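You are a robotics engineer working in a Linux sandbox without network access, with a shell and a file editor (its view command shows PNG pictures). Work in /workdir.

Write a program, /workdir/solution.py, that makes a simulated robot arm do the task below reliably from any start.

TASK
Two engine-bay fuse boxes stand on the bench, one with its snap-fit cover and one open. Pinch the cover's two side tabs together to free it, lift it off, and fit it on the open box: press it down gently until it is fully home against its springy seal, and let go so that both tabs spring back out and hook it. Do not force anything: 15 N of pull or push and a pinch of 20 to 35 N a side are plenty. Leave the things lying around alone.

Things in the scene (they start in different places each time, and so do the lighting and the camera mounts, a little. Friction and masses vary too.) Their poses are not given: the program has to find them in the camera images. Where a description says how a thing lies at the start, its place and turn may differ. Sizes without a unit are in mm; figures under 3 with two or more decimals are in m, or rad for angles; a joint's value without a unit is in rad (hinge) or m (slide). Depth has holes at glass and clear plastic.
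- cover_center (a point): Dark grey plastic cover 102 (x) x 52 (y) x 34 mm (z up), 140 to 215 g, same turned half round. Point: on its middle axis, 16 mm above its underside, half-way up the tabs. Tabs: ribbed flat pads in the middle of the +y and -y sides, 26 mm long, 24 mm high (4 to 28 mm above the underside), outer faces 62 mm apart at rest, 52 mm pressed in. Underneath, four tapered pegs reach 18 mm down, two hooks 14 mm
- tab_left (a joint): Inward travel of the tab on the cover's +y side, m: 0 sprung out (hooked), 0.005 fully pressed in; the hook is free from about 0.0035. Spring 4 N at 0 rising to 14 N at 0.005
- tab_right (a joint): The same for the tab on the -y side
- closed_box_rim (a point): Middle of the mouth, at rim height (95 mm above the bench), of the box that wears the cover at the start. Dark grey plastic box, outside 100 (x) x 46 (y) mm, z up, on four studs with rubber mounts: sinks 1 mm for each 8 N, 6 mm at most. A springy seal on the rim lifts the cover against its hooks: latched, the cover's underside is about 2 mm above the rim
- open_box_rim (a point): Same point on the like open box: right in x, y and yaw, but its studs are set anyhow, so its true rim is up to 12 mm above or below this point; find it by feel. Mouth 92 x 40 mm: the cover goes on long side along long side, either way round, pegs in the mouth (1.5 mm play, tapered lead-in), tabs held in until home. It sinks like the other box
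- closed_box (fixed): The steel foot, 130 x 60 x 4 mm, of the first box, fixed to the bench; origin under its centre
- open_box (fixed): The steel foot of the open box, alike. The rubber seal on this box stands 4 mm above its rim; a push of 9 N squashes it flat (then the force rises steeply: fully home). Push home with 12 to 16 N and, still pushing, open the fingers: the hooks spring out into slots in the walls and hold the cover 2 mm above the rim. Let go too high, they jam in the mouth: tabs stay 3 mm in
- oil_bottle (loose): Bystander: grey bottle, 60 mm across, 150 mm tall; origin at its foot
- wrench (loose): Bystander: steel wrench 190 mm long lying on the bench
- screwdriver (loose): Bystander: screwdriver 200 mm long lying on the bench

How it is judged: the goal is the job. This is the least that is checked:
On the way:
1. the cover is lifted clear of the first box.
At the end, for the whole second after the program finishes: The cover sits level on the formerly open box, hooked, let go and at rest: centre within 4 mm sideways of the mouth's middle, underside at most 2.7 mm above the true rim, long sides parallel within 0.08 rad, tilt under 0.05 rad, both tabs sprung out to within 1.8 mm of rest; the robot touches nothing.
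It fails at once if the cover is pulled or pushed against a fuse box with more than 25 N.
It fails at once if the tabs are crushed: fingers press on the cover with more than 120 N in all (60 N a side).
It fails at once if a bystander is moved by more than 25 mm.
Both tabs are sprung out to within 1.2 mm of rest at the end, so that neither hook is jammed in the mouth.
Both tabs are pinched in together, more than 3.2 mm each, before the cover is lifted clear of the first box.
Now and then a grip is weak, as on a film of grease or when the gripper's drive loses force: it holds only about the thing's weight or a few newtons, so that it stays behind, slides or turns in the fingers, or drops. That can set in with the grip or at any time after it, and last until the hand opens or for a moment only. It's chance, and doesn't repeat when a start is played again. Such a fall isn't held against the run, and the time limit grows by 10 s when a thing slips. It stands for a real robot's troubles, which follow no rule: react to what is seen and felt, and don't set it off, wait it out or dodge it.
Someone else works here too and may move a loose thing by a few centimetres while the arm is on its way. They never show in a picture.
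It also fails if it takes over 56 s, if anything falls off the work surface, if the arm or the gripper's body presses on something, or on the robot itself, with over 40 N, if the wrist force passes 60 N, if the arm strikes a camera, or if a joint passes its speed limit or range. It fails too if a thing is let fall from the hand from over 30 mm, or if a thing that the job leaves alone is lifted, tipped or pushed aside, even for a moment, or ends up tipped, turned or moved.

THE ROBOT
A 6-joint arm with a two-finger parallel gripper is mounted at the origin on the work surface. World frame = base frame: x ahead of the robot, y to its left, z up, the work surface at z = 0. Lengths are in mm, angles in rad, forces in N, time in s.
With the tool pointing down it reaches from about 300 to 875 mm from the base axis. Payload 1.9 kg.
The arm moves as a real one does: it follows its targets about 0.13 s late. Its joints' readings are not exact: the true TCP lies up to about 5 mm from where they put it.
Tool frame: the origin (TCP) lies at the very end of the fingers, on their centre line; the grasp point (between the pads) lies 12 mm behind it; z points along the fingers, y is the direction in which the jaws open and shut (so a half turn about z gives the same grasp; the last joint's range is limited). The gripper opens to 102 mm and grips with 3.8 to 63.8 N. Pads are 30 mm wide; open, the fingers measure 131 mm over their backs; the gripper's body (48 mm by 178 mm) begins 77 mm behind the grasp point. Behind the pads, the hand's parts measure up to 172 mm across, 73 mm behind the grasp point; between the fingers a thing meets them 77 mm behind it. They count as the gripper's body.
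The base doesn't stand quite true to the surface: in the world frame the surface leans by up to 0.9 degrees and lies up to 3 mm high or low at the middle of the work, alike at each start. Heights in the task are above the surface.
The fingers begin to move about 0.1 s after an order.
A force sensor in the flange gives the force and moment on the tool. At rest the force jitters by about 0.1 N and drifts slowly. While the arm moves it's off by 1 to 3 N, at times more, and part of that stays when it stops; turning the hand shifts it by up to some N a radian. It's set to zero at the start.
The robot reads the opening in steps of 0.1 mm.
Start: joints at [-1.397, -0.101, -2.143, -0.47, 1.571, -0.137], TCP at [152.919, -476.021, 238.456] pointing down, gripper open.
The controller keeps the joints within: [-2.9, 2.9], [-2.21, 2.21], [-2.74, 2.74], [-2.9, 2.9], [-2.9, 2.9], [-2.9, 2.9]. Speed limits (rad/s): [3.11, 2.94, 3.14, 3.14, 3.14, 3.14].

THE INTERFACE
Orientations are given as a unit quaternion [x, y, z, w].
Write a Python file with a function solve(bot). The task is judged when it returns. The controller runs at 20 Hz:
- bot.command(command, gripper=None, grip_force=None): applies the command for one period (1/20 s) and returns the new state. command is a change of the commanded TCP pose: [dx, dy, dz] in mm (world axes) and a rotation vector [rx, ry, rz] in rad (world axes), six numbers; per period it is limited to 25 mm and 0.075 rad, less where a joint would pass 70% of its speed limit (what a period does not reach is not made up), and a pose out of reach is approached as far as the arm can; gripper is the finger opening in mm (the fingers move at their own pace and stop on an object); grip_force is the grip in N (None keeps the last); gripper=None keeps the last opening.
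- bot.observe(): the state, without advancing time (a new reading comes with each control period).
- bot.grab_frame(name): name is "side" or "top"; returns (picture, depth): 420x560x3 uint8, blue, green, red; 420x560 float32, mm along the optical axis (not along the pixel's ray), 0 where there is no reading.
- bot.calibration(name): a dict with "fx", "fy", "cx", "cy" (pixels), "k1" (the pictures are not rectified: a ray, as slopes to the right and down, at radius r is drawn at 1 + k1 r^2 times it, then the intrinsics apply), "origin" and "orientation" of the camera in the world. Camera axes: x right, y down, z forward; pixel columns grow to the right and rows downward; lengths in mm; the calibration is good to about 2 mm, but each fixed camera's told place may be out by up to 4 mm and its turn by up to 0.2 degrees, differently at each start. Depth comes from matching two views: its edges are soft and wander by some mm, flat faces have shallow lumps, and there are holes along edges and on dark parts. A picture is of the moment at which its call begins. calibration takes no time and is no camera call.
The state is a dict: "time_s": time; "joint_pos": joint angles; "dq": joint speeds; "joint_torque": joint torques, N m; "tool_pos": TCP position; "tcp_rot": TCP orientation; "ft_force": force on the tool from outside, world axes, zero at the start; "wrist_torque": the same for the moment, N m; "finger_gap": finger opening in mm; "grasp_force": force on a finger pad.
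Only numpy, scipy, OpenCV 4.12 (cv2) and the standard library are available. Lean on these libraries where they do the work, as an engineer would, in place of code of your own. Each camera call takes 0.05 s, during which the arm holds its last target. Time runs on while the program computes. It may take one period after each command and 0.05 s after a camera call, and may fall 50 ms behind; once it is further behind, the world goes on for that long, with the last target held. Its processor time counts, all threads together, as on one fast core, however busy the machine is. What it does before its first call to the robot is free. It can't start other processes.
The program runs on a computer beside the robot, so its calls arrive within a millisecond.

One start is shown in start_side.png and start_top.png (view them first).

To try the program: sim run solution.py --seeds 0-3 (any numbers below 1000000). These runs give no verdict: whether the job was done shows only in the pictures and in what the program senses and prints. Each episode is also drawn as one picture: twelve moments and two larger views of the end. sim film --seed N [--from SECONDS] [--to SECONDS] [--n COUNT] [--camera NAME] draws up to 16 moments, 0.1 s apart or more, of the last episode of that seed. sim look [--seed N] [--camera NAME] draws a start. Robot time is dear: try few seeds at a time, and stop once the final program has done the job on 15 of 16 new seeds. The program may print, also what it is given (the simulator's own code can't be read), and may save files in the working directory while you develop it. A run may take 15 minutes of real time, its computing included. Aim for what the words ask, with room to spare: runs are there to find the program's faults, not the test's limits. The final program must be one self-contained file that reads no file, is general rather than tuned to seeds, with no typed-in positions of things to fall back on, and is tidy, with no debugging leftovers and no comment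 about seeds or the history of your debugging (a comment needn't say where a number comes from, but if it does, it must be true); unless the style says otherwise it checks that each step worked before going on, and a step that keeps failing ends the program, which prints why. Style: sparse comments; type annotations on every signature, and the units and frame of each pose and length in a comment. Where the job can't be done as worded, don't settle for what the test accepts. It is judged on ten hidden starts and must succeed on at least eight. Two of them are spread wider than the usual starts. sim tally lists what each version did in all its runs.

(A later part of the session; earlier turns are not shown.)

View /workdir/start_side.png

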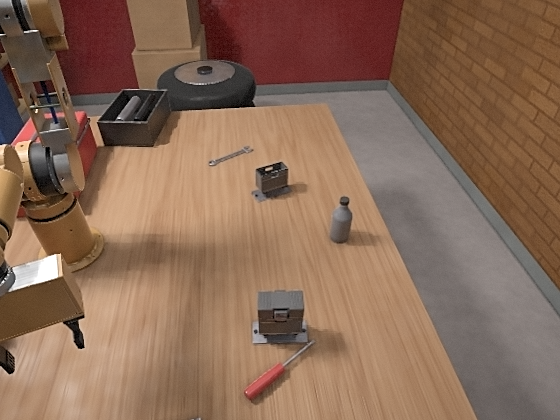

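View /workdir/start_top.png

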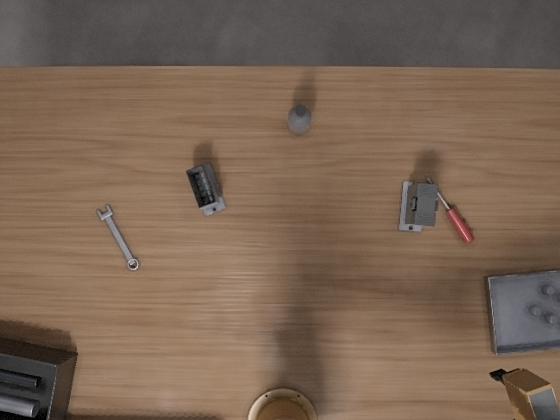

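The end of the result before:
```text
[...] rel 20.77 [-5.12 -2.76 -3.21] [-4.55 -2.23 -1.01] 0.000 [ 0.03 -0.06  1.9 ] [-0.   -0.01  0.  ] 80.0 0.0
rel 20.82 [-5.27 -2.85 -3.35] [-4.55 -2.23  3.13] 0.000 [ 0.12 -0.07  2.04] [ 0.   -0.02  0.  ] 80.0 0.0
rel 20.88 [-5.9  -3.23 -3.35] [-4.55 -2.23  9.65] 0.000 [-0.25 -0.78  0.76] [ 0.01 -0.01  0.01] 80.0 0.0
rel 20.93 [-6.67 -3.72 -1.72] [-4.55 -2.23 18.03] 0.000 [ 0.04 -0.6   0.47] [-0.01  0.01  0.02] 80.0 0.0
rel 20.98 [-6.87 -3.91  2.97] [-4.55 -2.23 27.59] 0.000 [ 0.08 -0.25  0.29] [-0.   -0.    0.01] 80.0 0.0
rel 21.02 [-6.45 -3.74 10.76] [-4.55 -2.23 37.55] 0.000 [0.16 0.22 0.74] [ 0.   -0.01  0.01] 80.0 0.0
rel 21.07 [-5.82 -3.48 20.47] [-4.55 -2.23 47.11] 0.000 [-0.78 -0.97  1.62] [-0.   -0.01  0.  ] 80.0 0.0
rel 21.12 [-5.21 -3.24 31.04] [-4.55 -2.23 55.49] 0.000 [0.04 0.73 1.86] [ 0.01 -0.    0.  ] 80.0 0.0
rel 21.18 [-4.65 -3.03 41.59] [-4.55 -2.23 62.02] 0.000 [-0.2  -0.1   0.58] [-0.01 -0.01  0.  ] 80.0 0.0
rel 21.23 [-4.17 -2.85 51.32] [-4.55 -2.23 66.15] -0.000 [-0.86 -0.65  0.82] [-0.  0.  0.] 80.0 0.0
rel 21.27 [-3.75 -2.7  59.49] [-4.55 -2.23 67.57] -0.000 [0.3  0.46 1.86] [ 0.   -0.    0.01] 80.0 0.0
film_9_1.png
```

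View /workdir/pics/film_9_1.png

```bash
cd /workdir; grep carry logs/e0.txt | awk 'NR%2==0'
```

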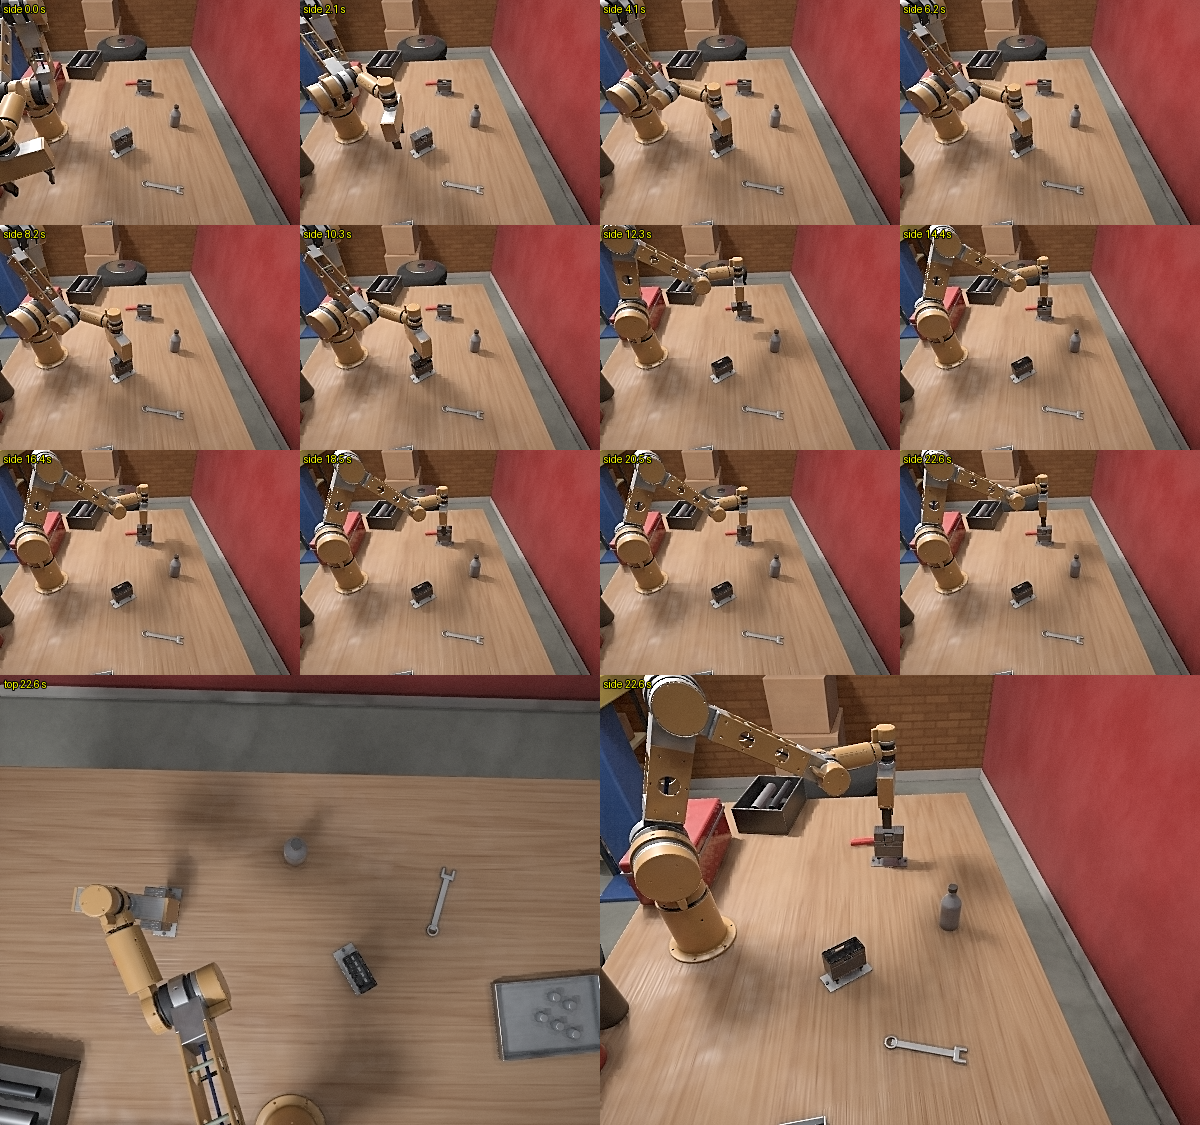

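```text
carry 10.88 [ 0.42 -6.13 75.71] [ 2.04 -2.3  74.  ] -0.002 [-0.02 -0.28 -0.5 ] [-0.02  0.02 -0.01] 51.9 30.9
carry 10.97 [ 1.44 -3.73 75.3 ] [ 8.13  3.83 74.  ] -0.006 [-0.17 -0.97 -0.86] [-0.04  0.05 -0.02] 51.9 30.8
carry 11.07 [ 6.46  1.61 74.34] [18.12 13.9  74.  ] -0.015 [-1.37 -0.51 -0.52] [-0.05  0.04 -0.02] 51.9 30.8
carry 11.18 [15.5  10.93 73.68] [31.8  27.68 74.  ] -0.030 [-1.07 -0.94 -1.22] [-0.05  0.04 -0.01] 51.9 30.8
carry 11.28 [28.27 23.78 73.63] [48.85 44.87 74.  ] -0.051 [ 0.33 -0.49 -1.27] [-0.06  0.02 -0.02] 51.9 30.9
carry 11.38 [44.07 40.54 73.4 ] [68.89 65.08 74.  ] -0.077 [ 0.36 -0.91 -0.91] [-0.04  0.03 -0.01] 51.9 30.8
carry 11.47 [63.08 60.23 73.19] [91.49 87.85 74.  ] -0.109 [ 0.17 -2.1  -3.  ] [-0.05  0.02 -0.02] 51.9 30.8
carry 11.57 [85.01 82.29 73.24] [116.13 112.68  74.  ] -0.145 [-0.74 -1.35 -1.57] [-0.04  0.02 -0.02] 51.9 30.9
carry 11.68 [109.15 106.52  73.35] [142.26 139.02  74.  ] -0.184 [-0.92 -2.47 -2.42] [-0.03  0.01 -0.02] 51.9 30.8
carry 11.78 [134.88 132.47  73.37] [169.31 166.28  74.  ] -0.226 [ 0.52 -1.79 -1.49] [-0.03  0.01 -0.03] 51.9 30.9
carry 11.88 [161.61 159.52  73.3 ] [196.66 193.84  74.  ] -0.269 [-0.66 -1.23 -0.09] [-0.01 -0.01 -0.02] 51.9 30.9
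carry 11.97 [188.94 186.96  73.32] [223.7  221.09  74.  ] -0.314 [ 0.88 -4.94 -0.82] [-0.01 -0.   -0.03] 51.9 30.8
carry 12.07 [216.33 214.2   73.5 ] [249.83 247.43  74.  ] -0.358 [ 2.76 -1.15 -3.69] [ 0.   -0.02 -0.02] 51.9 30.9
carry 12.18 [242.53 240.87  73.23] [274.47 272.27  74.  ] -0.401 [ 0.47 -1.53 -1.03] [ 0.01 -0.02 -0.03] 51.9 30.9
carry 12.28 [267.43 266.21  72.96] [297.07 295.04  74.  ] -0.442 [ 1.73 -1.31 -2.24] [ 0.02 -0.02 -0.04] 51.9 30.9
carry 12.38 [290.44 289.65  72.7 ] [317.12 315.24  74.  ] -0.480 [ 1.53 -3.26 -2.02] [ 0.03 -0.02 -0.04] 51.9 30.9
carry 12.47 [311.04 310.63  72.45] [334.17 332.43  74.  ] -0.514 [ 0.99 -2.49 -1.87] [ 0.04 -0.02 -0.04] 51.9 30.9
carry 12.57 [328.77 328.7   72.21] [347.84 346.21  74.  ] -0.543 [ 2.44 -2.07 -0.72] [ 0.05 -0.03 -0.05] 51.9 30.9
carry 12.68 [343.24 343.44  71.99] [357.83 356.28  74.  ] -0.567 [ 2.12 -2.    0.  ] [ 0.05 -0.03 -0.04] 51.9 30.9
carry 12.78 [354.11 354.54  71.8 ] [363.92 362.41  74.  ] -0.585 [ 2.02 -2.9  -0.9 ] [ 0.05 -0.03 -0.06] 51.9 30.9
carry 12.88 [361.18 361.63  71.82] [365.96 364.47  74.  ] -0.597 [ 2.58 -2.37 -1.99] [ 0.06 -0.02 -0.05] 51.9 30.9
carry 12.97 [-5.   -3.92 68.92] [-3.53 -2.65 65.63] 0.003 [ 2.69 -2.66 -1.  ] [ 0.03 -0.03 -0.05] 51.9 30.9
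carry 13.07 [-3.67 -2.94 67.65] [-2.35 -1.76 53.68] 0.001 [ 1.75 -2.62 -0.5 ] [-0.03  0.01 -0.05] 51.9 30.9
carry 13.18 [-1.58 -1.56 59.6 ] [-1.   -0.75 40.09] 0.000 [ 2.13 -1.73  0.48] [-0.01 -0.03 -0.05] 51.9 30.9
carry 13.28 [-1.36 -1.24 43.95] [-0.12 -0.09 31.22] 0.000 [ 3.01 -1.96 -1.67] [-0.01 -0.02 -0.05] 51.9 30.9
carry 13.38 [-1.63 -1.2  30.96] [ 0.  0. 30.] 0.000 [ 2.31 -2.06 -2.46] [-0.   -0.02 -0.05] 51.9 30.9
carry 13.47 [-1.19 -0.89 27.63] [ 0.  0. 30.] 0.000 [ 1.96 -2.88 -1.8 ] [-0.01 -0.02 -0.04] 51.9 30.9
carry 13.57 [-0.41 -0.43 29.27] [ 0.  0. 30.] 0.000 [ 2.05 -3.05 -1.53] [-0.01 -0.01 -0.05] 51.9 30.9
carry 13.68 [-0.11 -0.27 30.4 ] [ 0.  0. 30.] -0.000 [ 2.22 -3.04 -1.53] [-0.01 -0.01 -0.05] 51.9 30.9
carry 13.78 [-0.09 -0.25 30.53] [ 0.  0. 30.] -0.000 [ 2.22 -2.53 -1.98] [-0.01 -0.01 -0.05] 51.9 30.9
```

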